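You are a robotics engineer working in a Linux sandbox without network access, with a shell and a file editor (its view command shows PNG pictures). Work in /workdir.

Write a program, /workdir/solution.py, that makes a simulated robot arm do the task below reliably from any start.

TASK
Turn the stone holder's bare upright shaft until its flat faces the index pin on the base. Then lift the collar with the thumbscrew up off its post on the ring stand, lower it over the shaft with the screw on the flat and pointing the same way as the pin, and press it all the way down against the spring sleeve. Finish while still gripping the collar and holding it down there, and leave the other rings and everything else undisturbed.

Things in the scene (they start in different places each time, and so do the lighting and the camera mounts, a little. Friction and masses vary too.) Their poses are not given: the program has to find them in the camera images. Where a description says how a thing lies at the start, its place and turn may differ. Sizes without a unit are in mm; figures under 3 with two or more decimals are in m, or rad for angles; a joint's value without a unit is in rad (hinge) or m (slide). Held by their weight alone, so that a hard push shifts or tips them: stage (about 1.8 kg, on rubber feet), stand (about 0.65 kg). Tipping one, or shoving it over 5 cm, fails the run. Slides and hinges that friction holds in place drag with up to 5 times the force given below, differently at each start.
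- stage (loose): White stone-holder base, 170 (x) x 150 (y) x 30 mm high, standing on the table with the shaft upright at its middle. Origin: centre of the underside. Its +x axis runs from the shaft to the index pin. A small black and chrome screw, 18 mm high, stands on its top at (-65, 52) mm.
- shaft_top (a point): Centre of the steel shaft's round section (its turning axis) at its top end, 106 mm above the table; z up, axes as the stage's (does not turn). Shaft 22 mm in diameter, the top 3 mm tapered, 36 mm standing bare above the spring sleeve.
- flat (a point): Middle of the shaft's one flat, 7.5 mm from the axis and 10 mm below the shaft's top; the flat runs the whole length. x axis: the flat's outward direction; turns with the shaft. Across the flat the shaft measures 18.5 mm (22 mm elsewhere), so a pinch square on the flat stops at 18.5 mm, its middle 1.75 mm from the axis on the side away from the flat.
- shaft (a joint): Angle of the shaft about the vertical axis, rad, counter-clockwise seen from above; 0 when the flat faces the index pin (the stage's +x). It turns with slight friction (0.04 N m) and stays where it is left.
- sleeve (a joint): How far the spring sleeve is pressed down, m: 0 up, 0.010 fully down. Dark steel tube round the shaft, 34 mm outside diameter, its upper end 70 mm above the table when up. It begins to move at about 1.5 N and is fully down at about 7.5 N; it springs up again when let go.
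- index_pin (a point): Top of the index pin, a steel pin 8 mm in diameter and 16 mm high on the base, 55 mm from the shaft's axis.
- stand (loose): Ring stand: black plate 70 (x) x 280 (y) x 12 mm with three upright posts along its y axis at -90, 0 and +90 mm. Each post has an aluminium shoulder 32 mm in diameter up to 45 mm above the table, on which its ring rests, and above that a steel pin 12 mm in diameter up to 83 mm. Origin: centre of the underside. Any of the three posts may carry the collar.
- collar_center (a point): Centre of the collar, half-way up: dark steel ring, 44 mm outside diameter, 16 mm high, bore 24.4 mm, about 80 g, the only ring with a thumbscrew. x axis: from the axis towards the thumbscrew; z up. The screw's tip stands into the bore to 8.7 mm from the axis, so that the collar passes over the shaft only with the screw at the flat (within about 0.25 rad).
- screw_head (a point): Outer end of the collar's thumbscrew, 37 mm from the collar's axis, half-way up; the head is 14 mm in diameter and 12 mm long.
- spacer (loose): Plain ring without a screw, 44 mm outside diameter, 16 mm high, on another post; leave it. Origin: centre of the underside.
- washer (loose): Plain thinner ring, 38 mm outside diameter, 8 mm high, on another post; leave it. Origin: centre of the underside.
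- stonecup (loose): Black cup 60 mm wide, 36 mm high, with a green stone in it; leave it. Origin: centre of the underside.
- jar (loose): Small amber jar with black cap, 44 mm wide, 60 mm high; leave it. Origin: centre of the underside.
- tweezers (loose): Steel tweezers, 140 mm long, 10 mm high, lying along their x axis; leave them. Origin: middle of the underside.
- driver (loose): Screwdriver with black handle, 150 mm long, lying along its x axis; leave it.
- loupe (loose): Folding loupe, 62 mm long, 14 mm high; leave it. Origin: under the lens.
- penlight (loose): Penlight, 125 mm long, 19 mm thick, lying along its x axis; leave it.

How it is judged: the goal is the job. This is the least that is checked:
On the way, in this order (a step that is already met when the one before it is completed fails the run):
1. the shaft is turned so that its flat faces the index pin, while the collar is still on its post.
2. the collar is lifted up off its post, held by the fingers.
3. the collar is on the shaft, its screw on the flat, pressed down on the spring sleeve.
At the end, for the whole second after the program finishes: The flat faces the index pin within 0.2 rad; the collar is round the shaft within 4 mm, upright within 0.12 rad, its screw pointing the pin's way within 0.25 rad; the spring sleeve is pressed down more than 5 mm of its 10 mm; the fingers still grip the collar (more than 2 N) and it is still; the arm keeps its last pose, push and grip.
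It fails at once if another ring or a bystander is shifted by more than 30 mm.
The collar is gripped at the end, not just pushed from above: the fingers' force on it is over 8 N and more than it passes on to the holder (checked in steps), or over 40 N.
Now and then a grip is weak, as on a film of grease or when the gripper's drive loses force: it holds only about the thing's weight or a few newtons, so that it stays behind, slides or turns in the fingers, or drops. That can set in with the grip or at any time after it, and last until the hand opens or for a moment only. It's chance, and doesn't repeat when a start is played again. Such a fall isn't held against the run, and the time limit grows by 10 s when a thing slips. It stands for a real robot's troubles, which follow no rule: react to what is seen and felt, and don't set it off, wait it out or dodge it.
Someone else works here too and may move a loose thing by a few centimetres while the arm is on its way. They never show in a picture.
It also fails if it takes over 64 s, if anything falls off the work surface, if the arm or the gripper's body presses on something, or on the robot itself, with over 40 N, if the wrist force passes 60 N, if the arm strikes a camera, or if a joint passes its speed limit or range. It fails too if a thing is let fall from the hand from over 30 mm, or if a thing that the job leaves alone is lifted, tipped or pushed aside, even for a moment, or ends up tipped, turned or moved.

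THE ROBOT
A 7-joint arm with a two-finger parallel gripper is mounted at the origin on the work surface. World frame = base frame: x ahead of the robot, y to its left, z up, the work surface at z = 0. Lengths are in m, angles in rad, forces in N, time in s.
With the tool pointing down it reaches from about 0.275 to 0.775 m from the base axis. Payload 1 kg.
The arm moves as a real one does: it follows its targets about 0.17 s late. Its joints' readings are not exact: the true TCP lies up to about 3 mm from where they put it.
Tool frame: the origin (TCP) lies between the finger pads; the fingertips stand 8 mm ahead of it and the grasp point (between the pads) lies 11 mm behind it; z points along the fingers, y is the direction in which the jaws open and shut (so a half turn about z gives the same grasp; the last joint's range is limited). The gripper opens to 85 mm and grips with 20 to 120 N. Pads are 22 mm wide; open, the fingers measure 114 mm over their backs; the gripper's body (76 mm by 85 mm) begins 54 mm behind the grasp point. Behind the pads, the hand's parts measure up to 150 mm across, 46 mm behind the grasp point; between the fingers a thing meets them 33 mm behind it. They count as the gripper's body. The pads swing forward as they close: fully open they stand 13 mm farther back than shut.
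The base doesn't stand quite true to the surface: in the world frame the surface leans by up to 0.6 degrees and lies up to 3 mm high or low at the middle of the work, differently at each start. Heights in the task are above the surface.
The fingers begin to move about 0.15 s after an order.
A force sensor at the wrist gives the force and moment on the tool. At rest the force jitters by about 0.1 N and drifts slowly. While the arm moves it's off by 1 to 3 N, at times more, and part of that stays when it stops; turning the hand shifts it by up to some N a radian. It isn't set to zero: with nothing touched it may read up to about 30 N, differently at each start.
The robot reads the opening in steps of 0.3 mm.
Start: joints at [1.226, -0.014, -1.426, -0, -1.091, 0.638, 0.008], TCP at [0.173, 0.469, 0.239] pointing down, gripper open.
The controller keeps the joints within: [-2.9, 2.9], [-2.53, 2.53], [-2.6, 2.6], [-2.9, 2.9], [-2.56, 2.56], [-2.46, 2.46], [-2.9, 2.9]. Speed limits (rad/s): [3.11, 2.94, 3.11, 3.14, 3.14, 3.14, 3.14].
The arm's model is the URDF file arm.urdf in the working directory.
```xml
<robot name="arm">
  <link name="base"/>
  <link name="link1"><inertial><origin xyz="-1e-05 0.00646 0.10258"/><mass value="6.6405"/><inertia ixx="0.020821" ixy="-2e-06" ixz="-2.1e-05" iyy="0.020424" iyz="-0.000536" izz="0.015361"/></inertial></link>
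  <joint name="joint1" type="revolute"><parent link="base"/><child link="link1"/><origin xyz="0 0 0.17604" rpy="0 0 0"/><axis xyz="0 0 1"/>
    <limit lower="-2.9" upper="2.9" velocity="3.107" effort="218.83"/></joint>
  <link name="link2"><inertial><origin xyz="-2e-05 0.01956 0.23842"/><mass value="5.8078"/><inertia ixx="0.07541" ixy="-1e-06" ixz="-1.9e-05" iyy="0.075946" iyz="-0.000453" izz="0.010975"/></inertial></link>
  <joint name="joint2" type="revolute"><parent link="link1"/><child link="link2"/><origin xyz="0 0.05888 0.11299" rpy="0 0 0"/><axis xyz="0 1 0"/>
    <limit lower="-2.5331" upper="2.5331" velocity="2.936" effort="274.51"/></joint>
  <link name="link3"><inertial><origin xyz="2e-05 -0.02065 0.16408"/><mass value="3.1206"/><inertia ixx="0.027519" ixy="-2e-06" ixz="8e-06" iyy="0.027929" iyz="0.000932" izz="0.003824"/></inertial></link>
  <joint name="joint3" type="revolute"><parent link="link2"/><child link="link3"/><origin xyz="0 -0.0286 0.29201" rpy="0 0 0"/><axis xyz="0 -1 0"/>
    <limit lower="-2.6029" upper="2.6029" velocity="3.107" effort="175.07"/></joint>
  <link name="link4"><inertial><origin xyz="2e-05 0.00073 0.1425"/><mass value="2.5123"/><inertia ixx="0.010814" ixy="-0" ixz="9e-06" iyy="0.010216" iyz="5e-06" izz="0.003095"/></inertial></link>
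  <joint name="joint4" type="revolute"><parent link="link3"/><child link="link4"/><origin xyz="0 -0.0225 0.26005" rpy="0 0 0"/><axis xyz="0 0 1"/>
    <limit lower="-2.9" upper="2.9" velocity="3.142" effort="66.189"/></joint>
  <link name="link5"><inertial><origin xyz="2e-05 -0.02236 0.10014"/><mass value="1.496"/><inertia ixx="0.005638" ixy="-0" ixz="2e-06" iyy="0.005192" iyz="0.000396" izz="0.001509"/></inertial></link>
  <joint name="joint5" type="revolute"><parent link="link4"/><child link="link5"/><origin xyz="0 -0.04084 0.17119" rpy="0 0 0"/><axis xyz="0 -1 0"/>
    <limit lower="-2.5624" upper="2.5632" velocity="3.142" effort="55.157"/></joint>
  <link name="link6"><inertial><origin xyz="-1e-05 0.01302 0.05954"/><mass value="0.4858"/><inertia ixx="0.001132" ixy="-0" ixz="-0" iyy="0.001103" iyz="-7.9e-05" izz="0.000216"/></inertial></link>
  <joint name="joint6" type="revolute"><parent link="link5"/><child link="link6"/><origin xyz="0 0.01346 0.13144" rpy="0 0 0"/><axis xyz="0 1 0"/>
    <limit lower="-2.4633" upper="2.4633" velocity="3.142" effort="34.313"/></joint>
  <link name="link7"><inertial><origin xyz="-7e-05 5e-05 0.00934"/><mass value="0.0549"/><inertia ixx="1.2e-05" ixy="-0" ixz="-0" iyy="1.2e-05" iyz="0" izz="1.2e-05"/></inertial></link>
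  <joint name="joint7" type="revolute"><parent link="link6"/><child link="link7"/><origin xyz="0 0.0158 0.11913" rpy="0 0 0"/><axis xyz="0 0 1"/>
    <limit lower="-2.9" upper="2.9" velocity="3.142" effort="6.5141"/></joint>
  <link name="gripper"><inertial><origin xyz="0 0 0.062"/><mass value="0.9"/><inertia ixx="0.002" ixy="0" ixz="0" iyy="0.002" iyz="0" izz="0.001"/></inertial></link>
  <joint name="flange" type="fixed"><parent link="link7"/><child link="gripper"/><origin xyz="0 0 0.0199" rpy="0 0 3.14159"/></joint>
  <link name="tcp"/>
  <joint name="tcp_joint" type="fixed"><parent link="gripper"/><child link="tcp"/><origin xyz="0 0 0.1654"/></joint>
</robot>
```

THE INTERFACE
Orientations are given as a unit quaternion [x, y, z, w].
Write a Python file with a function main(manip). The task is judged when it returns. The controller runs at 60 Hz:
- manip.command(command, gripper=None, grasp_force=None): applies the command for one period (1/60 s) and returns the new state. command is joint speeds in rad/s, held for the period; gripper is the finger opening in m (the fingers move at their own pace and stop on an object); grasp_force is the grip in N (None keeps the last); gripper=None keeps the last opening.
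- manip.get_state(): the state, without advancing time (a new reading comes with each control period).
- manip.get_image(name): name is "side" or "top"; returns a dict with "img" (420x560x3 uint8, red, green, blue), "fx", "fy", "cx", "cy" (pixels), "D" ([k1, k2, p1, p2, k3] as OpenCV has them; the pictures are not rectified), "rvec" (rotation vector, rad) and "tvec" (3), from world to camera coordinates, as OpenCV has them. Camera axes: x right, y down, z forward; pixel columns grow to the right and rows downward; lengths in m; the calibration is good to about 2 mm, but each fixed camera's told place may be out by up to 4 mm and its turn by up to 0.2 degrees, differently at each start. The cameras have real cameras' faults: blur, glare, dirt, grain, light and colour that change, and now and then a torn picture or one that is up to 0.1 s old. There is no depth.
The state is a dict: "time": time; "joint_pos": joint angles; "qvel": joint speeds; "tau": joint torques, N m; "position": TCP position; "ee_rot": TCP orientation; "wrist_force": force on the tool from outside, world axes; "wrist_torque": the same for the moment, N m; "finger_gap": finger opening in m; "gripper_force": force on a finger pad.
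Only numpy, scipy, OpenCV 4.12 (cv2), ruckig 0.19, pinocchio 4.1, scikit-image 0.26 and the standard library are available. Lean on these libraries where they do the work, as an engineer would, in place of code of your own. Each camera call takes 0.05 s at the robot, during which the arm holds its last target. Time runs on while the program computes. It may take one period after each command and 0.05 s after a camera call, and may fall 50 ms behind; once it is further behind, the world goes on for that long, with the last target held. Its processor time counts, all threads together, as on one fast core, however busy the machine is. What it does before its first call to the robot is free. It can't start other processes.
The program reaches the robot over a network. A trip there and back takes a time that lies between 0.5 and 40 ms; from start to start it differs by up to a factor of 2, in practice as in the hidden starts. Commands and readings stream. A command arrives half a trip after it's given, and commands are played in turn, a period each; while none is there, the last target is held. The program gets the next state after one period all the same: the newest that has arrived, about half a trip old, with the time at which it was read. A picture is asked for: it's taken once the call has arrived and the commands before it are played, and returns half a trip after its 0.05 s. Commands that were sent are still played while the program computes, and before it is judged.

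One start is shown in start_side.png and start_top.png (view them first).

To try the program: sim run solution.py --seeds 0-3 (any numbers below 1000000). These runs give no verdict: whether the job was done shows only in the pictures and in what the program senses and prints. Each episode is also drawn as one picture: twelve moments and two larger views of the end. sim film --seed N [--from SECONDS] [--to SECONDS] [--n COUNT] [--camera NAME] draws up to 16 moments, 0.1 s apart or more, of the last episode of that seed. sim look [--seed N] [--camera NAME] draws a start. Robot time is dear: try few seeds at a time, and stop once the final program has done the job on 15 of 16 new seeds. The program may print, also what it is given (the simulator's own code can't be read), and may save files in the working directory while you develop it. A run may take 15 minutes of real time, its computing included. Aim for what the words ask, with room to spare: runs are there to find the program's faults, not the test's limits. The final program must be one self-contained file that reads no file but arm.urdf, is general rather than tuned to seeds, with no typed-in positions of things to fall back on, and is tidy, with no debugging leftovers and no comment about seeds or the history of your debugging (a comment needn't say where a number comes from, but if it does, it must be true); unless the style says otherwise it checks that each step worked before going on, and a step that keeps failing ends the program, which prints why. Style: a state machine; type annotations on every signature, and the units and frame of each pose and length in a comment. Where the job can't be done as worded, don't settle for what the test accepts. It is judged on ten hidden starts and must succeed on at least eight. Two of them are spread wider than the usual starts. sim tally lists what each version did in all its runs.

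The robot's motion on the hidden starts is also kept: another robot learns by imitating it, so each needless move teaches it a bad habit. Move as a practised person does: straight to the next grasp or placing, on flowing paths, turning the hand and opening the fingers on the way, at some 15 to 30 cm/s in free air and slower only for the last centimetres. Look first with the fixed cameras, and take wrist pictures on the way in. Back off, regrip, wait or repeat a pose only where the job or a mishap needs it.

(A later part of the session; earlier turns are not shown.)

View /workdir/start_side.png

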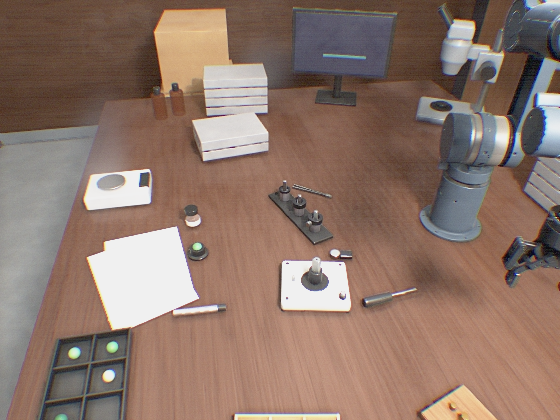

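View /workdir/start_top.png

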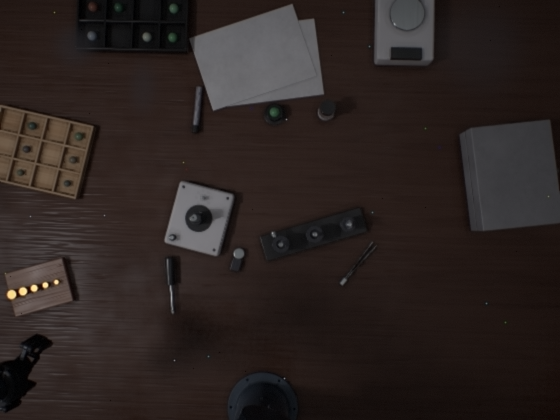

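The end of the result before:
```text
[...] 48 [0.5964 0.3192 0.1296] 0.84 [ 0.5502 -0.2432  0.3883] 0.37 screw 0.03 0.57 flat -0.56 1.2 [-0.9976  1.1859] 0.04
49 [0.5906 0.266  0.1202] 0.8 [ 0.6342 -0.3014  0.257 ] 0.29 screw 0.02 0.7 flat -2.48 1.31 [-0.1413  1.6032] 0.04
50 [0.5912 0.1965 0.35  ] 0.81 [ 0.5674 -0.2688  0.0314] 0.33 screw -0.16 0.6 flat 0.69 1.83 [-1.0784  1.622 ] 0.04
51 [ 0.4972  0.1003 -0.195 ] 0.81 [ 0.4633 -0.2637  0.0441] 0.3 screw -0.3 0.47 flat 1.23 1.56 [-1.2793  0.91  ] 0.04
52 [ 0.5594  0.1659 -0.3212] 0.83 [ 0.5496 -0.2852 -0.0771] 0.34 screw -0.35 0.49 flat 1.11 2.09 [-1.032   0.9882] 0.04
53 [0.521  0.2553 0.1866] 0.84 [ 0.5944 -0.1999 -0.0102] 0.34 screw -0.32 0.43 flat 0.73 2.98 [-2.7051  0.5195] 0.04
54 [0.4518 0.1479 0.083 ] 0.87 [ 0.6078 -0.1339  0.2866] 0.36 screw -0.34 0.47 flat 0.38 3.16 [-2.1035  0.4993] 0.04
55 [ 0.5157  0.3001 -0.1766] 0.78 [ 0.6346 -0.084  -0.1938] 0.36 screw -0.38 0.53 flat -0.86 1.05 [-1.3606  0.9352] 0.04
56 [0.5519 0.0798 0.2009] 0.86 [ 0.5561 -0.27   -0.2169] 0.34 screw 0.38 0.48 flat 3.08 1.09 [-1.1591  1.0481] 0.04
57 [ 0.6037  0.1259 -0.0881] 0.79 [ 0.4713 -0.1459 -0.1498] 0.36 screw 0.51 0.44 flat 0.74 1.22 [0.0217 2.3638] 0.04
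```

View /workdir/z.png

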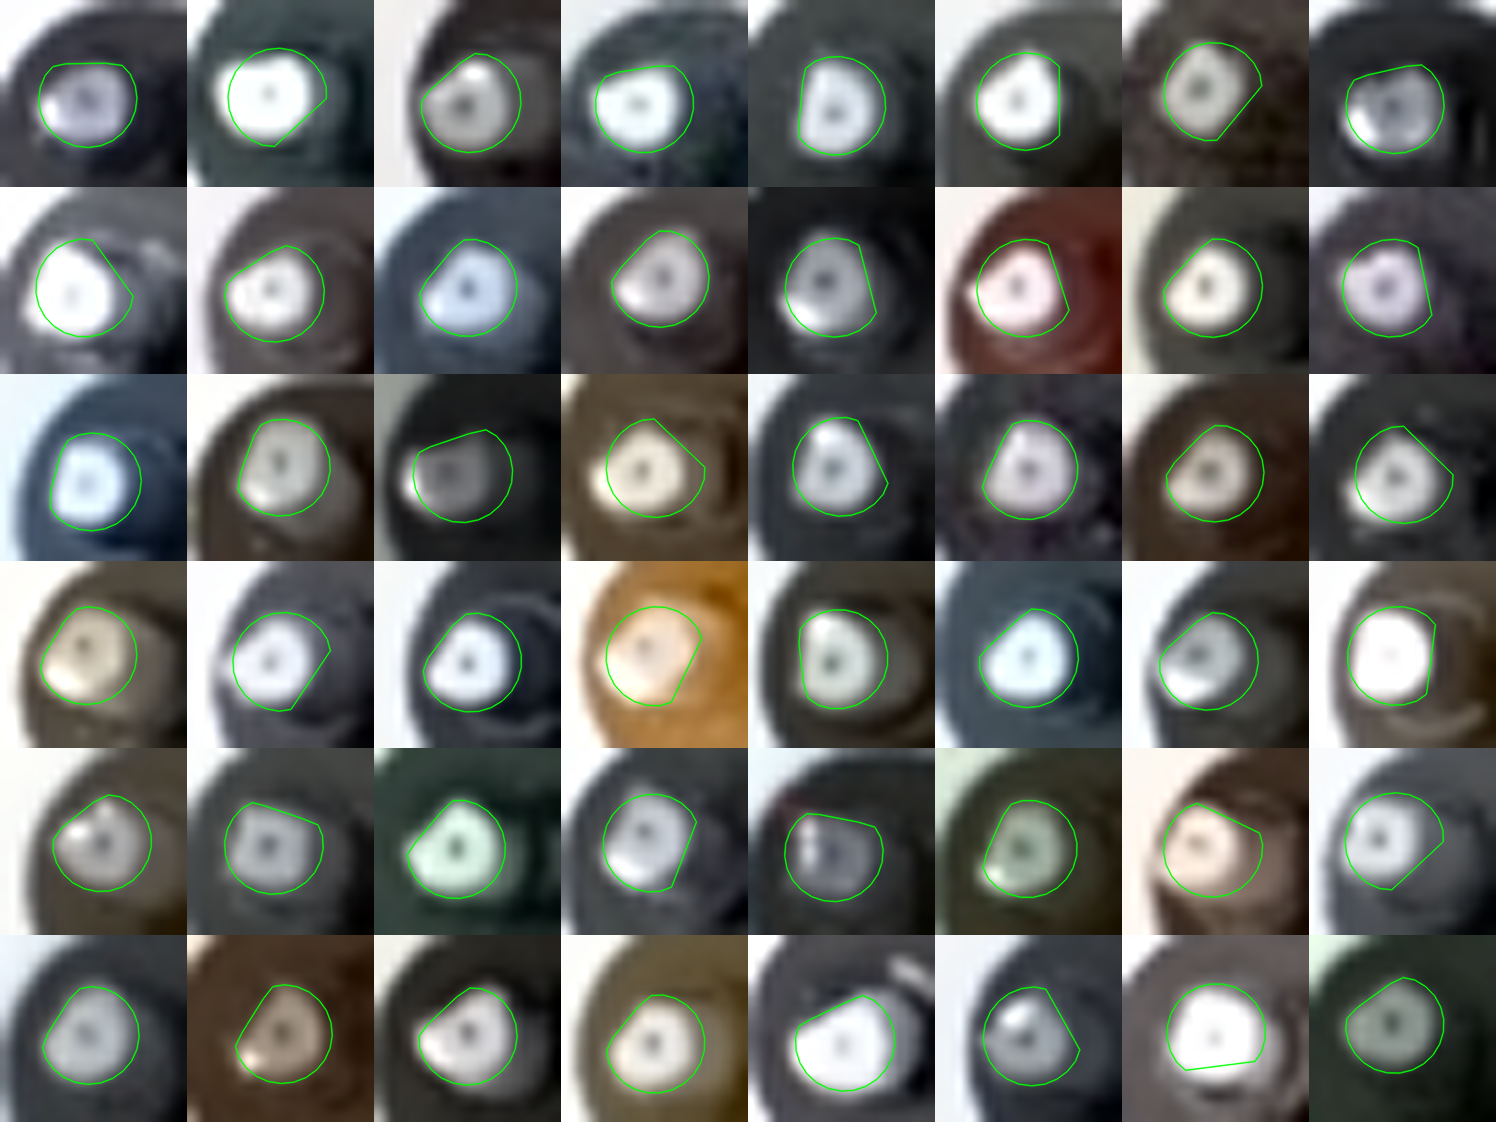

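```bash
cd /workdir; python - <<'E'
s=open('dev/vis.py').read()
s=s.replace('''prism("base", rectangle(STAGE_SIZE, 0.008), 0.003, STAGE_Z)
              + [("disc", level(circle(DISC_RADIUS), STAGE_Z + 0.001))]''','''prism("base", 0.985 * rectangle(STAGE_SIZE, 0.008), 0.005, STAGE_Z - 0.001)  # rounded edges
              + prism("disc", circle(DISC_RADIUS), STAGE_Z, STAGE_Z + 0.003)''')
open('dev/vis.py','w').write(s)
E
cat > dev/arm.py <<'E'
from vis import *
PERIOD = 1 / 60
class Arm:
    def __init__(self, manip):
        self.manip = manip
        self.model = pin.buildModelFromUrdf("arm.urdf"); self.data = self.model.createData()
        self.tcp = self.model.getFrameId("tcp")
        self.state = manip.get_state()
        self.joints = np.array(self.state["joint_pos"]); self.posture = self.joints.copy()
        pin.framesForwardKinematics(self.model, self.data, self.joints)
        M = self.data.oMf[self.tcp]
        self.pose = np.array([*M.translation, np.arctan2(M.rotation[1, 0], M.rotation[0, 0])])
        self.otg, self.inp, self.out = Ruckig(4, PERIOD), InputParameter(4), OutputParameter(4)
        self.inp.synchronization = Synchronization.Phase
        self.gap, self.grip = 0.085, 20.
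        self.zero = np.zeros(6); self.log=[]; self.tag=''
    @property
    def wrench(self): return np.r_[self.state["wrist_force"], self.state["wrist_torque"]] - self.zero
    def step(self, pose):
        self.pose = np.array(pose); q = self.joints.copy()
        goal = pin.rpy.rpyToMatrix(np.pi, 0, pose[3])
        for i in range(2):
            J = pin.computeFrameJacobian(self.model, self.data, q, self.tcp, pin.LOCAL_WORLD_ALIGNED)
            M = self.data.oMf[self.tcp]
            e = np.r_[pose[:3] - M.translation, pin.log3(goal @ M.rotation.T)]
            W=np.diag([1,1,1,1e-3,1,1,1.])
            q += W@J.T @ np.linalg.solve(J @W@ J.T + 1e-8 * np.eye(6), e)
        self.state = self.manip.command((q - self.joints) / PERIOD, self.gap, self.grip); self.joints = q
        s=self.state
        self.log.append((self.tag,np.r_[s['time'],self.pose,s['position'],self.wrench,s['finger_gap'],s['gripper_force'],self.gap]))
    def move(self, goal, speed=0.28, blend=0., turn=1.5):
        i = self.inp; i.current_position = self.pose; i.target_position = goal
        i.max_velocity = [speed]*3+[turn]; i.max_acceleration=[1.]*3+[6]; i.max_jerk=[8.]*3+[50]
        while True:
            r = self.otg.update(i, self.out); self.out.pass_to_input(i); self.step(np.array(self.out.new_position))
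            if r != Result.Working or np.linalg.norm(self.pose[:3]-goal[:3]) < blend: return
    def hold(self, t):
        for _ in range(round(t*60)): self.step(self.pose)
E
cat > dev/exp_main.py <<'E'
import pickle
def mkview(fr):
    f=fr[0];img=np.median([x['img'] for x in fr[:3]],0)
    return View(img.astype(np.float32),np.array([[f['fx'],0,f['cx']],[0,f['fy'],f['cy']],[0,0,1.]]),np.array(f['D'],float),np.array(f['rvec'],float),np.array(f['tvec'],float),np.ones(img.shape[:2],np.uint8))
def main(manip):
    A=Arm(manip)
    T,S=[mkview([manip.get_image(c) for _ in range(3)]) for c in ('top','side')]
    a,_=fit_body([T],STAGE,pin_side(T,search_stage(T)));a2,_=fit_body([S],STAGE,a);f,r=find_flat(T,a)
    c=a[:2]+(a2-a)[:2]*[.45,.25];print(a,a2,f,r)
    A.gap=.05;A.tag='go';y=f+np.pi/2;p=c-.00175*heading(f)
    A.move(np.r_[p,.14,y]);pics=[(manip.get_image(k),A.state) for k in ('top','side')]
    A.gap=.04;A.move(np.r_[p,.088,y],.12);A.hold(.3);A.zero+=A.wrench
    def comply(n,dg=0,dy=0):
        for i in range(n):
            F=A.wrench[:2];v=np.clip(F*.0004,-.01,.01);A.gap=max(A.gap-dg/60,.01)
            A.step(A.pose+np.r_[v,0,dy]/60)
    A.tag='close';comply(100,.02)
    A.tag='g60';A.grip=60.;comply(40)
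    A.tag='g120';A.grip=120.;comply(30)
    A.tag='turn';comply(100,0,wrap(a[2]-f)*.6);comply(40)
    pics+=[(manip.get_image(k),A.state) for k in ('top','side')]
    for d in (.35,.6):
        A.tag='open';A.gap=.028;A.hold(.4);A.move(A.pose+[0,0,0,d]);A.grip=60.;A.tag='pinch';comply(80,.03)
    pickle.dump((A.log,pics),open('data/exp.pkl','wb'))
E
(cat dev/vis.py; tail -n +2 dev/arm.py; cat dev/exp_main.py) > dev/exp.py; sim run dev/exp.py --seeds 2
cat > dev/pl.py <<'E'
from common import *
L,_=pickle.load(open('data/exp.pkl','rb'))
p0=[r for t,r in L if t=='close'][0][1:4]
for i,(t,r) in enumerate(L):
    if i%(15 if t=='go' else 5)==0: print(f'{t:6s}{r[0]:6.2f} cmd',np.round((r[1:4]-p0)*1e3,1),round(r[4],2),'pos',np.round((r[5:8]-p0)*1e3,2),'F',r[8:11].round(1),'T',r[11:14].round(2),'gap',round(r[14]*1e3,1),round(r[15],1),round(r[16]*1e3,1))
E
python dev/pl.py
```

```text
seed 2: ran (15.47 s, 0.21 s of it while the program computed)
  peaks (forces smoothed over 0.04 s; joint_speed as a share of its limit): {'wrist_N': 55.74, 'joint_speed': 0.58}; upsets: ['stage was moved 19 mm at 2.4 s']
  printed:
    [ 0.52368295  0.11413779 -0.28748626] [ 0.52588339  0.11737783 -0.28134328] -3.018077297051704 1.0157571974719941
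seed 2 drawn, picture: /workdir/pics/film_7_2.png
1 run
go      0.67 cmd [-353.8  353.7  150.7] 1.22 pos [-353.76  353.76  150.72] F [ -0.3  -3.1 -12.4] T [ 0.11  0.16 -0.04] gap 85.3 0.0 50.0
go      0.92 cmd [-336.3  336.3  145.8] 1.09 pos [-352.38  353.27  151.31] F [ -0.9  -3.2 -12.2] T [ 0.14  0.22 -0.04] gap 74.5 0.0 50.0
go      1.17 cmd [-287.8  287.7  132.3] 0.72 pos [-323.27  325.45  143.65] F [ -1.2  -3.5 -12.1] T [ 0.17  0.16 -0.05] gap 50.1 0.0 50.0
go      1.42 cmd [-238.   237.9  118.4] 0.35 pos [-274.53  277.12  130.38] F [  0.3  -4.6 -15. ] T [ 0.2   0.09 -0.03] gap 50.1 0.0 50.0
go      1.67 cmd [-188.2  188.2  104.5] -0.03 pos [-224.63  227.43  116.57] F [ -1.8  -2.9 -13.2] T [ 0.21  0.01 -0.02] gap 50.1 0.0 50.0
go      1.92 cmd [-138.4  138.4   90.6] -0.4 pos [-175.8   176.73  105.48] F [ -2.3  -4.1 -10.8] T [ 0.21 -0.05 -0.01] gap 50.1 0.0 50.0
go      2.17 cmd [-88.7  88.6  76.7] -0.78 pos [-128.07  125.83   89.25] F [ -1.9  -2.8 -12.5] T [ 0.17 -0.11  0.02] gap 50.1 0.0 50.0
go      2.42 cmd [-38.9  38.9  62.8] -1.15 pos [-77.7   76.76  75.06] F [ -2.8  -2.3 -12.1] T [ 0.13 -0.16  0.03] gap 50.1 0.0 50.0
go      2.67 cmd [-2.4  2.4 52.7] -1.43 pos [-28.61  28.29  61.65] F [ -2.3  -3.1 -13.2] T [ 0.04 -0.22  0.03] gap 50.1 0.0 50.0
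go      3.08 cmd [ 0.   0.  49.9] -1.45 pos [-1.07  1.03 53.57] F [ -1.6  -3.1 -12.5] T [ 0.03 -0.2   0.05] gap 50.1 0.0 40.0
go      3.33 cmd [ 0.   0.  22.7] -1.45 pos [ 2.78  1.22 47.7 ] F [ -0.9  -3.4 -11.4] T [ 0.03 -0.22  0.04] gap 40.0 0.0 40.0
go      3.58 cmd [0.  0.  0.3] -1.45 pos [ 0.09  0.13 15.49] F [ -1.1  -2.7 -12.2] T [ 0.03 -0.2   0.04] gap 40.0 0.0 40.0
go      3.83 cmd [0. 0. 0.] -1.45 pos [0.04 0.01 1.28] F [ -1.7  -2.8 -12.2] T [ 0.02 -0.21  0.05] gap 40.0 0.0 40.0
close   3.99 cmd [-0. -0.  0.] -1.45 pos [0.9  0.2  1.29] F [-0.1 -0.1 -0.1] T [-0.01 -0.    0.01] gap 40.0 0.0 39.0
close   4.08 cmd [-0. -0.  0.] -1.45 pos [0.96 0.24 1.25] F [ 0.  -0.3 -0. ] T [-0.01 -0.    0.  ] gap 40.0 0.0 37.3
close   4.16 cmd [-0. -0.  0.] -1.45 pos [0.77 0.21 1.02] F [-0.5 -0.2  0. ] T [-0.    0.01  0.01] gap 39.2 0.0 35.7
close   4.24 cmd [-0. -0.  0.] -1.45 pos [0.57 0.16 0.79] F [-0.3 -0.3 -0.1] T [ 0.    0.01 -0.  ] gap 37.6 0.0 34.0
close   4.33 cmd [-0. -0.  0.] -1.45 pos [0.53 0.1  0.72] F [-0.1 -0.3 -0.1] T [-0.01  0.    0.01] gap 36.0 0.0 32.3
close   4.41 cmd [-0. -0.  0.] -1.45 pos [0.54 0.13 0.75] F [-0.1 -0.2  0.1] T [-0.  0. -0.] gap 34.2 0.0 30.7
close   4.49 cmd [-0. -0.  0.] -1.45 pos [0.55 0.12 0.74] F [-0.1 -0.1  0.1] T [-0.01 -0.    0.  ] gap 32.6 0.0 29.0
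close   4.58 cmd [-0.  -0.1  0. ] -1.45 pos [0.51 0.11 0.68] F [-0.1 -0.1  0.2] T [-0.    0.01  0.01] gap 31.0 0.0 27.3
close   4.66 cmd [-0.  -0.1  0. ] -1.45 pos [0.5  0.12 0.69] F [-0.1 -0.2  0.1] T [-0.  0. -0.] gap 29.2 0.0 25.7
close   4.74 cmd [-0.  -0.1  0. ] -1.45 pos [0.62 0.15 0.67] F [ 1.3 -0.4  0.4] T [-0.03 -0.25  0.01] gap 27.6 0.5 24.0
close   4.83 cmd [ 0.  -0.1  0. ] -1.45 pos [1.31 0.3  0.75] F [2.7 0.  0.3] T [-0.01 -0.5   0.03] gap 26.0 1.0 22.3
close   4.91 cmd [ 0.1 -0.1  0. ] -1.45 pos [2.   0.33 0.81] F [4.5 0.3 0.6] T [ 0.11 -0.85  0.05] gap 24.4 1.9 20.7
close   4.99 cmd [ 0.3 -0.1  0. ] -1.45 pos [2.72 0.43 0.89] F [6.4 0.5 0.7] T [ 0.12 -1.23  0.07] gap 22.8 2.7 19.0
close   5.08 cmd [ 0.5 -0.   0. ] -1.45 pos [3.41 0.49 0.99] F [8.4 0.6 0.7] T [ 0.12 -1.54  0.09] gap 20.9 3.3 17.3
close   5.16 cmd [ 0.8 -0.   0. ] -1.45 pos [3.87 0.53 1.03] F [8.  0.7 1.3] T [ 0.16 -1.51  0.1 ] gap 19.3 3.4 15.7
close   5.24 cmd [ 1.1 -0.   0. ] -1.45 pos [3.85 0.52 0.93] F [ 6.6  0.7 10.6] T [ 0.04 -1.26  0.06] gap 18.0 17.2 14.0
close   5.33 cmd [1.3 0.  0. ] -1.45 pos [3.89 0.49 0.93] F [ 5.5  0.8 12.9] T [ 0.04 -1.06  0.06] gap 18.0 17.2 12.3
close   5.41 cmd [1.5 0.  0. ] -1.45 pos [3.87 0.52 0.8 ] F [ 4.6  1.  17.2] T [ 0.02 -0.9   0.05] gap 18.0 17.6 10.7
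close   5.49 cmd [1.6 0.1 0. ] -1.45 pos [3.91 0.52 0.8 ] F [ 2.6  0.6 17.1] T [-0.04 -0.54  0.02] gap 18.0 17.8 10.0
close   5.58 cmd [1.7 0.1 0. ] -1.45 pos [3.96 0.54 0.77] F [ 1.3  0.4 19. ] T [-0.08 -0.33  0.02] gap 18.0 18.1 10.0
g60     5.66 cmd [1.7 0.1 0. ] -1.45 pos [3.91 0.52 0.9 ] F [ 0.  -0.3 23. ] T [-0.23 -0.13 -0.04] gap 16.4 51.5 10.0
g60     5.74 cmd [1.7 0.1 0. ] -1.45 pos [3.92 0.54 1.  ] F [ 0.3 -0.5 17.8] T [-0.23 -0.15 -0.03] gap 16.4 51.4 10.0
g60     5.83 cmd [1.7 0.1 0. ] -1.45 pos [3.89 0.5  0.99] F [ 0.3 -0.6 17.8] T [-0.25 -0.14 -0.04] gap 16.4 51.4 10.0
g60     5.91 cmd [1.7 0.1 0. ] -1.45 pos [3.94 0.51 1.  ] F [ 0.4 -0.5 17.8] T [-0.24 -0.15 -0.03] gap 16.4 51.4 10.0
g60     5.99 cmd [1.7 0.  0. ] -1.45 pos [3.93 0.51 0.99] F [ 0.2 -0.5 18.3] T [-0.24 -0.13 -0.04] gap 16.4 51.4 10.0
g60     6.08 cmd [1.7 0.  0. ] -1.45 pos [3.96 0.52 0.96] F [ 0.1 -0.5 22.5] T [-0.28 -0.12 -0.04] gap 16.4 51.7 10.0
g60     6.16 cmd [1.7 0.  0. ] -1.45 pos [3.9  0.5  0.95] F [ 0.3 -0.4 19.6] T [-0.24 -0.15 -0.04] gap 16.4 51.5 10.0
g60     6.24 cmd [ 1.7 -0.   0. ] -1.45 pos [3.9  0.5  0.98] F [ 0.3 -0.5 19.5] T [-0.25 -0.15 -0.03] gap 16.4 51.5 10.0
g120    6.33 cmd [ 1.7 -0.   0. ] -1.45 pos [3.92 0.51 1.17] F [-0.9 -1.  26. ] T [-0.4   0.06 -0.08] gap 14.3 103.9 10.0
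g120    6.41 cmd [ 1.7 -0.   0. ] -1.45 pos [3.95 0.44 1.21] F [-1.9  0.5 21.2] T [-0.06  0.28 -0.11] gap 14.0 103.7 10.0
g120    6.49 cmd [ 1.6 -0.   0. ] -1.45 pos [3.95 0.43 1.21] F [-1.9  0.6 21.4] T [-0.05  0.28 -0.1 ] gap 14.0 103.7 10.0
g120    6.58 cmd [ 1.6 -0.   0. ] -1.45 pos [3.96 0.42 1.24] F [-1.9  0.5 21.2] T [-0.05  0.27 -0.12] gap 14.0 103.7 10.0
g120    6.66 cmd [1.5 0.  0. ] -1.45 pos [3.94 0.41 1.22] F [-1.9  0.6 21.3] T [-0.05  0.27 -0.1 ] gap 14.0 103.7 10.0
g120    6.74 cmd [1.4 0.  0. ] -1.45 pos [3.93 0.43 1.21] F [-1.9  0.6 21.3] T [-0.04  0.28 -0.1 ] gap 14.0 103.7 10.0
turn    6.83 cmd [1.4 0.1 0. ] -1.37 pos [3.95 0.45 1.23] F [-2.   0.6 21.4] T [-0.05  0.27 -0.11] gap 14.0 103.7 10.0
turn    6.91 cmd [1.3 0.1 0. ] -1.23 pos [3.76 0.39 1.23] F [-3.9  0.6 22.4] T [-0.08  0.54 -0.2 ] gap 14.0 103.1 10.0
turn    6.99 cmd [1.1 0.1 0. ] -1.09 pos [2.96 0.18 1.15] F [-7.1 -2.5 23.7] T [-0.49  1.18 -0.26] gap 14.0 103.0 10.0
turn    7.08 cmd [ 0.9 -0.1  0. ] -0.96 pos [ 1.83 -0.16  1.09] F [-9.6 -6.4 27.9] T [-1.3   1.53 -0.31] gap 14.0 102.9 10.0
turn    7.16 cmd [ 0.5 -0.3  0. ] -0.82 pos [ 0.63 -0.87  1.04] F [-12.6  -8.1  34.2] T [-1.55  2.09 -0.37] gap 14.0 103.9 10.0
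turn    7.24 cmd [ 0.  -0.6  0. ] -0.68 pos [-0.56 -1.66  0.97] F [-16.4 -11.2  39.6] T [-1.99  2.61 -0.43] gap 14.0 104.9 10.0
turn    7.33 cmd [-0.6 -1.   0. ] -0.55 pos [-1.67 -2.7   0.89] F [-20.5 -13.9  44.6] T [-2.51  3.08 -0.47] gap 14.0 106.2 10.0
turn    7.41 cmd [-1.3 -1.5  0. ] -0.41 pos [-2.6  -3.86  0.89] F [-22.2 -18.3  49.7] T [-3.06  3.48 -0.52] gap 14.0 107.6 10.0
turn    7.49 cmd [-2.  -2.1  0. ] -0.27 pos [-3.12 -4.91  0.97] F [-16.8 -17.2  40.5] T [-2.84  2.65 -0.49] gap 14.0 106.6 10.0
turn    7.58 cmd [-2.5 -2.8  0. ] -0.14 pos [-3.42 -5.85  1.01] F [-13.9 -21.   40.8] T [-3.34  2.21 -0.48] gap 14.0 106.4 10.0
turn    7.66 cmd [-3.  -3.5  0. ] -0.0 pos [-3.52 -6.88  1.01] F [-11.9 -21.8  39. ] T [-3.41  1.92 -0.47] gap 14.0 106.4 10.0
turn    7.74 cmd [-3.3 -4.2  0. ] 0.14 pos [-3.2  -7.47  1.07] F [-10.1 -21.9  36.4] T [-3.38  1.53 -0.47] gap 14.0 106.3 10.0
turn    7.83 cmd [-3.7 -4.9  0. ] 0.27 pos [-2.83 -8.19  1.05] F [ -8.2 -22.9  35.7] T [-3.35  1.14 -0.48] gap 14.0 106.2 10.0
turn    7.91 cmd [-3.9 -5.7  0. ] 0.41 pos [-2.35 -8.85  1.11] F [ -5.4 -22.7  33.3] T [-3.27  0.71 -0.47] gap 14.0 106.0 10.0
turn    7.99 cmd [-4.  -6.4  0. ] 0.55 pos [-1.83 -9.48  1.09] F [ -2.1 -20.8  31.2] T [-3.15  0.25 -0.47] gap 14.0 105.6 10.0
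turn    8.07 cmd [-4.  -7.1  0. ] 0.68 pos [ -1.18 -10.01   1.12] F [  1.3 -20.2  29.5] T [-2.94 -0.21 -0.47] gap 14.0 105.2 10.0
turn    8.16 cmd [-3.9 -7.8  0. ] 0.82 pos [ -0.45 -10.56   1.15] F [  4.1 -20.   27.1] T [-2.7  -0.46 -0.48] gap 14.0 105.0 10.0
turn    8.24 cmd [-3.8 -8.4  0. ] 0.96 pos [ -0.36 -11.41   0.97] F [ -0.1 -20.7  27.1] T [-3.2   0.17 -0.15] gap 12.7 106.6 10.0
turn    8.32 cmd [-3.7 -9.   0. ] 1.09 pos [  0.03 -11.94   0.94] F [  1.6 -15.2  23.7] T [-2.27  0.05 -0.23] gap 12.2 95.5 10.0
turn    8.41 cmd [-3.6 -9.6  0. ] 1.23 pos [  0.45 -12.41   0.87] F [  4.7 -12.4  23.8] T [-2.08 -0.36 -0.65] gap 11.9 91.0 10.0
turn    8.49 cmd [ -3.3 -10.1   0. ] 1.28 pos [  0.95 -12.88   0.85] F [  7.6 -13.1  19.3] T [-1.96 -0.91 -0.88] gap 11.9 90.2 10.0
turn    8.57 cmd [ -3.1 -10.5   0. ] 1.28 pos [  1.48 -13.18   0.84] F [  5.9 -17.9  17. ] T [-2.91 -0.67 -0.8 ] gap 11.9 88.5 10.0
turn    8.66 cmd [ -3.  -10.9   0. ] 1.28 pos [ -0.34 -13.56  -0.19] F [ 1.7 -2.1  0.1] T [-0.19  0.24 -0.11] gap 10.1 0.8 10.0
turn    8.74 cmd [ -2.9 -11.1   0. ] 1.28 pos [ -0.95 -13.55  -0.83] F [ 6.5 -7.   4.4] T [-1.06 -0.56 -0.19] gap 10.1 3.4 10.0
turn    8.82 cmd [ -2.7 -11.3   0. ] 1.28 pos [ -0.9  -13.79  -0.88] F [ 4.9 -5.5  3. ] T [-0.74 -0.33 -0.16] gap 10.1 2.4 10.0
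turn    8.91 cmd [ -2.5 -11.5   0. ] 1.28 pos [ -0.88 -13.9   -0.9 ] F [ 3.9 -3.8  1.9] T [-0.5  -0.14 -0.14] gap 10.1 1.7 10.0
turn    8.99 cmd [ -2.4 -11.6   0. ] 1.28 pos [ -0.91 -13.78  -0.91] F [ 4.6 -5.9  2.3] T [-0.89 -0.27 -0.17] gap 10.1 2.8 10.0
turn    9.07 cmd [ -2.2 -11.8   0. ] 1.28 pos [ -0.9  -13.88  -0.91] F [ 4.5 -4.9  2. ] T [-0.72 -0.24 -0.15] gap 10.1 2.3 10.0
open    9.32 cmd [ -2.2 -11.9   0. ] 1.28 pos [ -0.87 -13.86  -0.91] F [ 4.6 -4.8  2. ] T [-0.66 -0.26 -0.15] gap 10.1 2.2 28.0
open    9.40 cmd [ -2.2 -11.9   0. ] 1.28 pos [ -0.9  -13.88  -0.91] F [ 4.6 -4.4  2. ] T [-0.62 -0.25 -0.15] gap 10.1 2.0 28.0
open    9.48 cmd [ -2.2 -11.9   0. ] 1.28 pos [ -1.09 -13.52  -0.98] F [ 0.9 -0.7 -0.7] T [ 0.05  0.4  -0.1 ] gap 14.8 0.0 28.0
open    9.57 cmd [ -2.2 -11.9   0. ] 1.28 pos [ -1.33 -12.45  -1.03] F [ 1.2 -0.5 -0.1] T [ 0.08  0.37 -0.09] gap 26.8 0.0 28.0
open    9.65 cmd [ -2.2 -11.9   0. ] 1.28 pos [ -1.43 -12.48  -1.04] F [ 1.2 -0.8 -0.1] T [ 0.07  0.37 -0.09] gap 28.1 0.0 28.0
open    9.73 cmd [ -2.2 -11.9   0. ] 1.29 pos [ -1.72 -12.53  -0.99] F [ 1.  -0.7 -0.3] T [ 0.07  0.37 -0.09] gap 28.1 0.0 28.0
open    9.82 cmd [ -2.2 -11.9   0. ] 1.31 pos [ -1.86 -12.54  -1.01] F [ 1.  -0.7 -0.4] T [ 0.06  0.36 -0.09] gap 28.1 0.0 28.0
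open    9.90 cmd [ -2.2 -11.9   0. ] 1.38 pos [ -2.03 -12.28  -1.04] F [ 1.  -0.7 -0.5] T [ 0.07  0.37 -0.1 ] gap 28.1 0.0 28.0
open    9.98 cmd [ -2.2 -11.9   0. ] 1.47 pos [ -2.05 -12.28  -1.03] F [ 0.9 -0.6 -0.1] T [ 0.06  0.37 -0.1 ] gap 28.1 0.0 28.0
open   10.07 cmd [ -2.2 -11.9   0. ] 1.56 pos [ -2.09 -12.28  -1.04] F [ 1.  -0.7  0.4] T [ 0.05  0.38 -0.09] gap 28.1 0.0 28.0
open   10.15 cmd [ -2.2 -11.9   0. ] 1.61 pos [ -1.97 -12.34  -0.99] F [ 4.8 -8.  -0.5] T [-1.3  -0.31 -0.24] gap 28.1 4.2 28.0
open   10.23 cmd [ -2.2 -11.9   0. ] 1.63 pos [ -1.97 -12.3   -1.  ] F [ 4.6 -6.6  0.1] T [-1.01 -0.31 -0.21] gap 28.1 3.5 28.0
pinch  10.32 cmd [ -2.1 -11.9   0. ] 1.63 pos [ -1.95 -12.31  -0.97] F [ 5.6 -6.1 -0.5] T [-1.   -0.38 -0.22] gap 28.1 3.5 27.5
pinch  10.40 cmd [ -1.9 -12.1   0. ] 1.63 pos [ -1.95 -12.32  -0.99] F [ 5.5 -6.2 -0.1] T [-1.06 -0.46 -0.23] gap 28.1 3.7 25.0
pinch  10.48 cmd [ -1.7 -12.4   0. ] 1.63 pos [ -1.9  -12.33  -0.99] F [ 6.9 -6.5 -0.1] T [-1.08 -0.69 -0.24] gap 27.8 4.1 22.5
pinch  10.57 cmd [ -1.5 -12.5   0. ] 1.63 pos [ -1.82 -12.26  -0.9 ] F [ 9.2 -3.   1.4] T [-0.45 -1.08 -0.21] gap 25.4 3.1 20.0
pinch  10.65 cmd [ -1.2 -12.6   0. ] 1.63 pos [ -1.75 -12.3   -0.95] F [ 9.4 -4.7  1.2] T [-0.75 -1.08 -0.22] gap 23.1 3.4 17.5
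pinch  10.73 cmd [ -0.9 -12.7   0. ] 1.63 pos [ -1.73 -12.41  -0.91] F [ 8.2 -4.6  1.5] T [-0.83 -0.62 -0.19] gap 20.4 2.6 15.0
pinch  10.82 cmd [ -0.7 -12.9   0. ] 1.63 pos [ -1.77 -12.65  -0.96] F [ 5.1 -4.4  0.4] T [-0.69 -0.31 -0.17] gap 18.0 2.1 12.5
pinch  10.90 cmd [ -0.5 -13.    0. ] 1.63 pos [ -1.8  -12.71  -0.97] F [ 3.8 -3.   0.1] T [-0.45 -0.06 -0.14] gap 15.4 1.4 10.0
pinch  10.98 cmd [ -0.4 -13.1   0. ] 1.63 pos [ -2.02 -12.82  -0.68] F [ 2.  -1.3 -0.8] T [-0.17  0.26 -0.11] gap 13.0 0.5 10.0
pinch  11.07 cmd [ -0.4 -13.2   0. ] 1.63 pos [ -1.46 -12.79   0.11] F [ 1.2 -0.9 -0.5] T [-0.06  0.35 -0.09] gap 10.3 0.2 10.0
pinch  11.15 cmd [ -0.3 -13.2   0. ] 1.63 pos [ -0.72 -12.82   0.89] F [ 1.1 -0.1 -0.4] T [ 0.01  0.38 -0.09] gap 10.1 0.0 10.0
pinch  11.23 cmd [ -0.3 -13.2   0. ] 1.63 pos [ -0.19 -12.86   1.4 ] F [ 1.  -0.3 -0.2] T [ 0.    0.38 -0.09] gap 10.1 0.0 10.0
pinch  11.32 cmd [ -0.3 -13.2   0. ] 1.63 pos [  0.06 -12.94   1.64] F [ 1.  -0.2 -0.1] T [ 0.    0.38 -0.09] gap 10.1 0.0 10.0
pinch  11.40 cmd [ -0.2 -13.2   0. ] 1.63 pos [  0.13 -13.05   1.54] F [ 1.1 -0.4 -0.1] T [ 0.    0.39 -0.09] gap 10.1 0.0 10.0
pinch  11.48 cmd [ -0.2 -13.2   0. ] 1.63 pos [  0.1  -13.08   1.19] F [ 1.  -0.3 -0.2] T [ 0.01  0.38 -0.1 ] gap 10.1 0.0 10.0
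pinch  11.57 cmd [ -0.2 -13.2   0. ] 1.63 pos [ -0.01 -13.17   0.81] F [ 1.  -0.4 -0.4] T [ 0.    0.38 -0.09] gap 10.1 0.0 10.0
open   11.65 cmd [ -0.1 -13.2   0. ] 1.63 pos [  0.01 -13.22   0.68] F [ 1.  -0.4 -0.3] T [ 0.    0.4  -0.09] gap 10.1 0.0 28.0
open   11.73 cmd [ -0.1 -13.2   0. ] 1.63 pos [ -0.07 -13.28   0.61] F [ 1.1 -0.3 -0.3] T [-0.    0.39 -0.08] gap 10.1 0.0 28.0
open   11.82 cmd [ -0.1 -13.2   0. ] 1.63 pos [ -0.08 -13.28   0.58] F [ 1.2 -0.4 -0.2] T [ 0.01  0.39 -0.09] gap 10.6 0.0 28.0
open   11.90 cmd [ -0.1 -13.2   0. ] 1.63 pos [ -0.06 -13.29   0.58] F [ 1.1 -0.3 -0.2] T [-0.    0.38 -0.08] gap 22.0 0.0 28.0
open   11.98 cmd [ -0.1 -13.2   0. ] 1.63 pos [  0.12 -13.25   0.61] F [ 1.2 -0.2 -0.1] T [ 0.    0.38 -0.09] gap 28.1 0.0 28.0
open   12.07 cmd [ -0.1 -13.2   0. ] 1.63 pos [  0.21 -13.22   0.61] F [ 1.2 -0.4 -0.3] T [ 0.    0.39 -0.09] gap 28.1 0.0 28.0
open   12.15 cmd [ -0.1 -13.2   0. ] 1.65 pos [  0.21 -13.22   0.6 ] F [ 1.3 -0.2 -0.2] T [-0.    0.39 -0.09] gap 28.1 0.0 28.0
open   12.23 cmd [ -0.1 -13.2   0. ] 1.7 pos [  0.27 -13.22   0.61] F [ 1.6 -0.6 -0.2] T [ 0.    0.39 -0.09] gap 28.1 0.0 28.0
open   12.32 cmd [ -0.1 -13.2   0. ] 1.79 pos [  0.27 -13.22   0.6 ] F [ 1.3 -0.3 -0.2] T [-0.01  0.38 -0.09] gap 28.1 0.0 28.0
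open   12.40 cmd [ -0.1 -13.2   0. ] 1.91 pos [  0.24 -13.23   0.59] F [1.  0.2 0.1] T [-0.01  0.39 -0.09] gap 28.1 0.0 28.0
open   12.48 cmd [ -0.1 -13.2   0. ] 2.03 pos [  0.25 -13.22   0.56] F [ 1.4 -1.1 -0.4] T [-0.04  0.38 -0.09] gap 28.1 0.1 28.0
open   12.57 cmd [ -0.1 -13.2   0. ] 2.14 pos [  1.08 -13.38   0.75] F [ 5.4 -3.9 -3.6] T [-0.79 -0.32 -0.19] gap 28.1 2.7 28.0
open   12.65 cmd [ -0.1 -13.2   0. ] 2.2 pos [  1.38 -13.48   0.85] F [ 6.5 -3.6 -3.3] T [-0.71 -0.55 -0.2 ] gap 28.1 2.7 28.0
open   12.73 cmd [ -0.1 -13.2   0. ] 2.23 pos [  1.41 -13.48   0.85] F [ 7.4 -2.6 -3.6] T [-0.6  -0.59 -0.19] gap 28.1 2.4 28.0
open   12.82 cmd [ -0.1 -13.2   0. ] 2.23 pos [  1.5  -13.45   0.86] F [ 6.4 -1.9 -3.2] T [-0.6  -0.59 -0.19] gap 28.1 2.5 28.0
pinch  12.90 cmd [  0.1 -13.3   0. ] 2.23 pos [  1.53 -13.47   0.83] F [ 6.6 -1.9 -3.7] T [-0.54 -0.66 -0.19] gap 28.1 2.6 25.5
pinch  12.98 cmd [  0.3 -13.4   0. ] 2.23 pos [  1.57 -13.44   0.89] F [ 6.6 -2.5 -3.9] T [-0.57 -0.6  -0.18] gap 28.1 2.5 23.0
pinch  13.07 cmd [  0.5 -13.4   0. ] 2.23 pos [  2.03 -13.33   1.12] F [ 5.3 -0.9 -0.7] T [-0.3  -0.39 -0.15] gap 26.0 1.7 20.5
pinch  13.15 cmd [  0.7 -13.4   0. ] 2.23 pos [  2.28 -13.26   1.23] F [ 3.8 -0.7  0.1] T [-0.23 -0.12 -0.12] gap 23.3 1.1 18.0
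pinch  13.23 cmd [  0.8 -13.5   0. ] 2.23 pos [  2.35 -13.24   1.11] F [ 3.7 -0.6  0.2] T [-0.23 -0.13 -0.13] gap 20.9 1.1 15.5
pinch  13.32 cmd [  0.9 -13.5   0. ] 2.23 pos [  2.34 -13.27   0.89] F [ 3.9 -0.6  0.1] T [-0.24 -0.16 -0.12] gap 18.6 1.2 13.0
pinch  13.40 cmd [  1.  -13.5   0. ] 2.23 pos [  2.36 -13.25   0.79] F [ 3.3 -0.7  0.1] T [-0.21 -0.08 -0.12] gap 15.9 1.0 10.5
pinch  13.48 cmd [  1.1 -13.5   0. ] 2.23 pos [  2.05 -13.3    0.68] F [ 2.3 -0.6 -0.1] T [-0.21  0.09 -0.1 ] gap 13.5 0.6 10.0
pinch  13.57 cmd [  1.2 -13.5   0. ] 2.23 pos [  1.78 -13.36   0.52] F [ 1.1  0.  -0.3] T [-0.14  0.28 -0.08] gap 10.9 0.2 10.0
pinch  13.65 cmd [  1.2 -13.5   0. ] 2.23 pos [  1.48 -13.43   0.38] F [ 1.1  0.1 -0.2] T [-0.1   0.35 -0.07] gap 10.1 0.0 10.0
pinch  13.73 cmd [  1.3 -13.5   0. ] 2.23 pos [  1.49 -13.43   0.38] F [ 1.1  0.2 -0.3] T [-0.12  0.35 -0.07] gap 10.1 0.0 10.0
pinch  13.82 cmd [  1.3 -13.5   0. ] 2.23 pos [  1.57 -13.43   0.51] F [ 1.2  0.  -0.3] T [-0.11  0.36 -0.07] gap 10.1 0.0 10.0
pinch  13.90 cmd [  1.4 -13.5   0. ] 2.23 pos [  1.65 -13.39   0.56] F [ 1.3  0.2 -0.4] T [-0.11  0.36 -0.08] gap 10.1 0.0 10.0
pinch  13.98 cmd [  1.4 -13.5   0. ] 2.23 pos [  1.68 -13.4    0.59] F [ 1.2  0.1 -0.5] T [-0.11  0.36 -0.07] gap 10.1 0.0 10.0
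pinch  14.07 cmd [  1.4 -13.5   0. ] 2.23 pos [  1.72 -13.38   0.62] F [ 1.2  0.1 -0.4] T [-0.11  0.36 -0.08] gap 10.1 0.0 10.0
pinch  14.15 cmd [  1.5 -13.5   0. ] 2.23 pos [  1.78 -13.36   0.64] F [ 1.2  0.2 -0.4] T [-0.11  0.36 -0.07] gap 10.1 0.0 10.0
```

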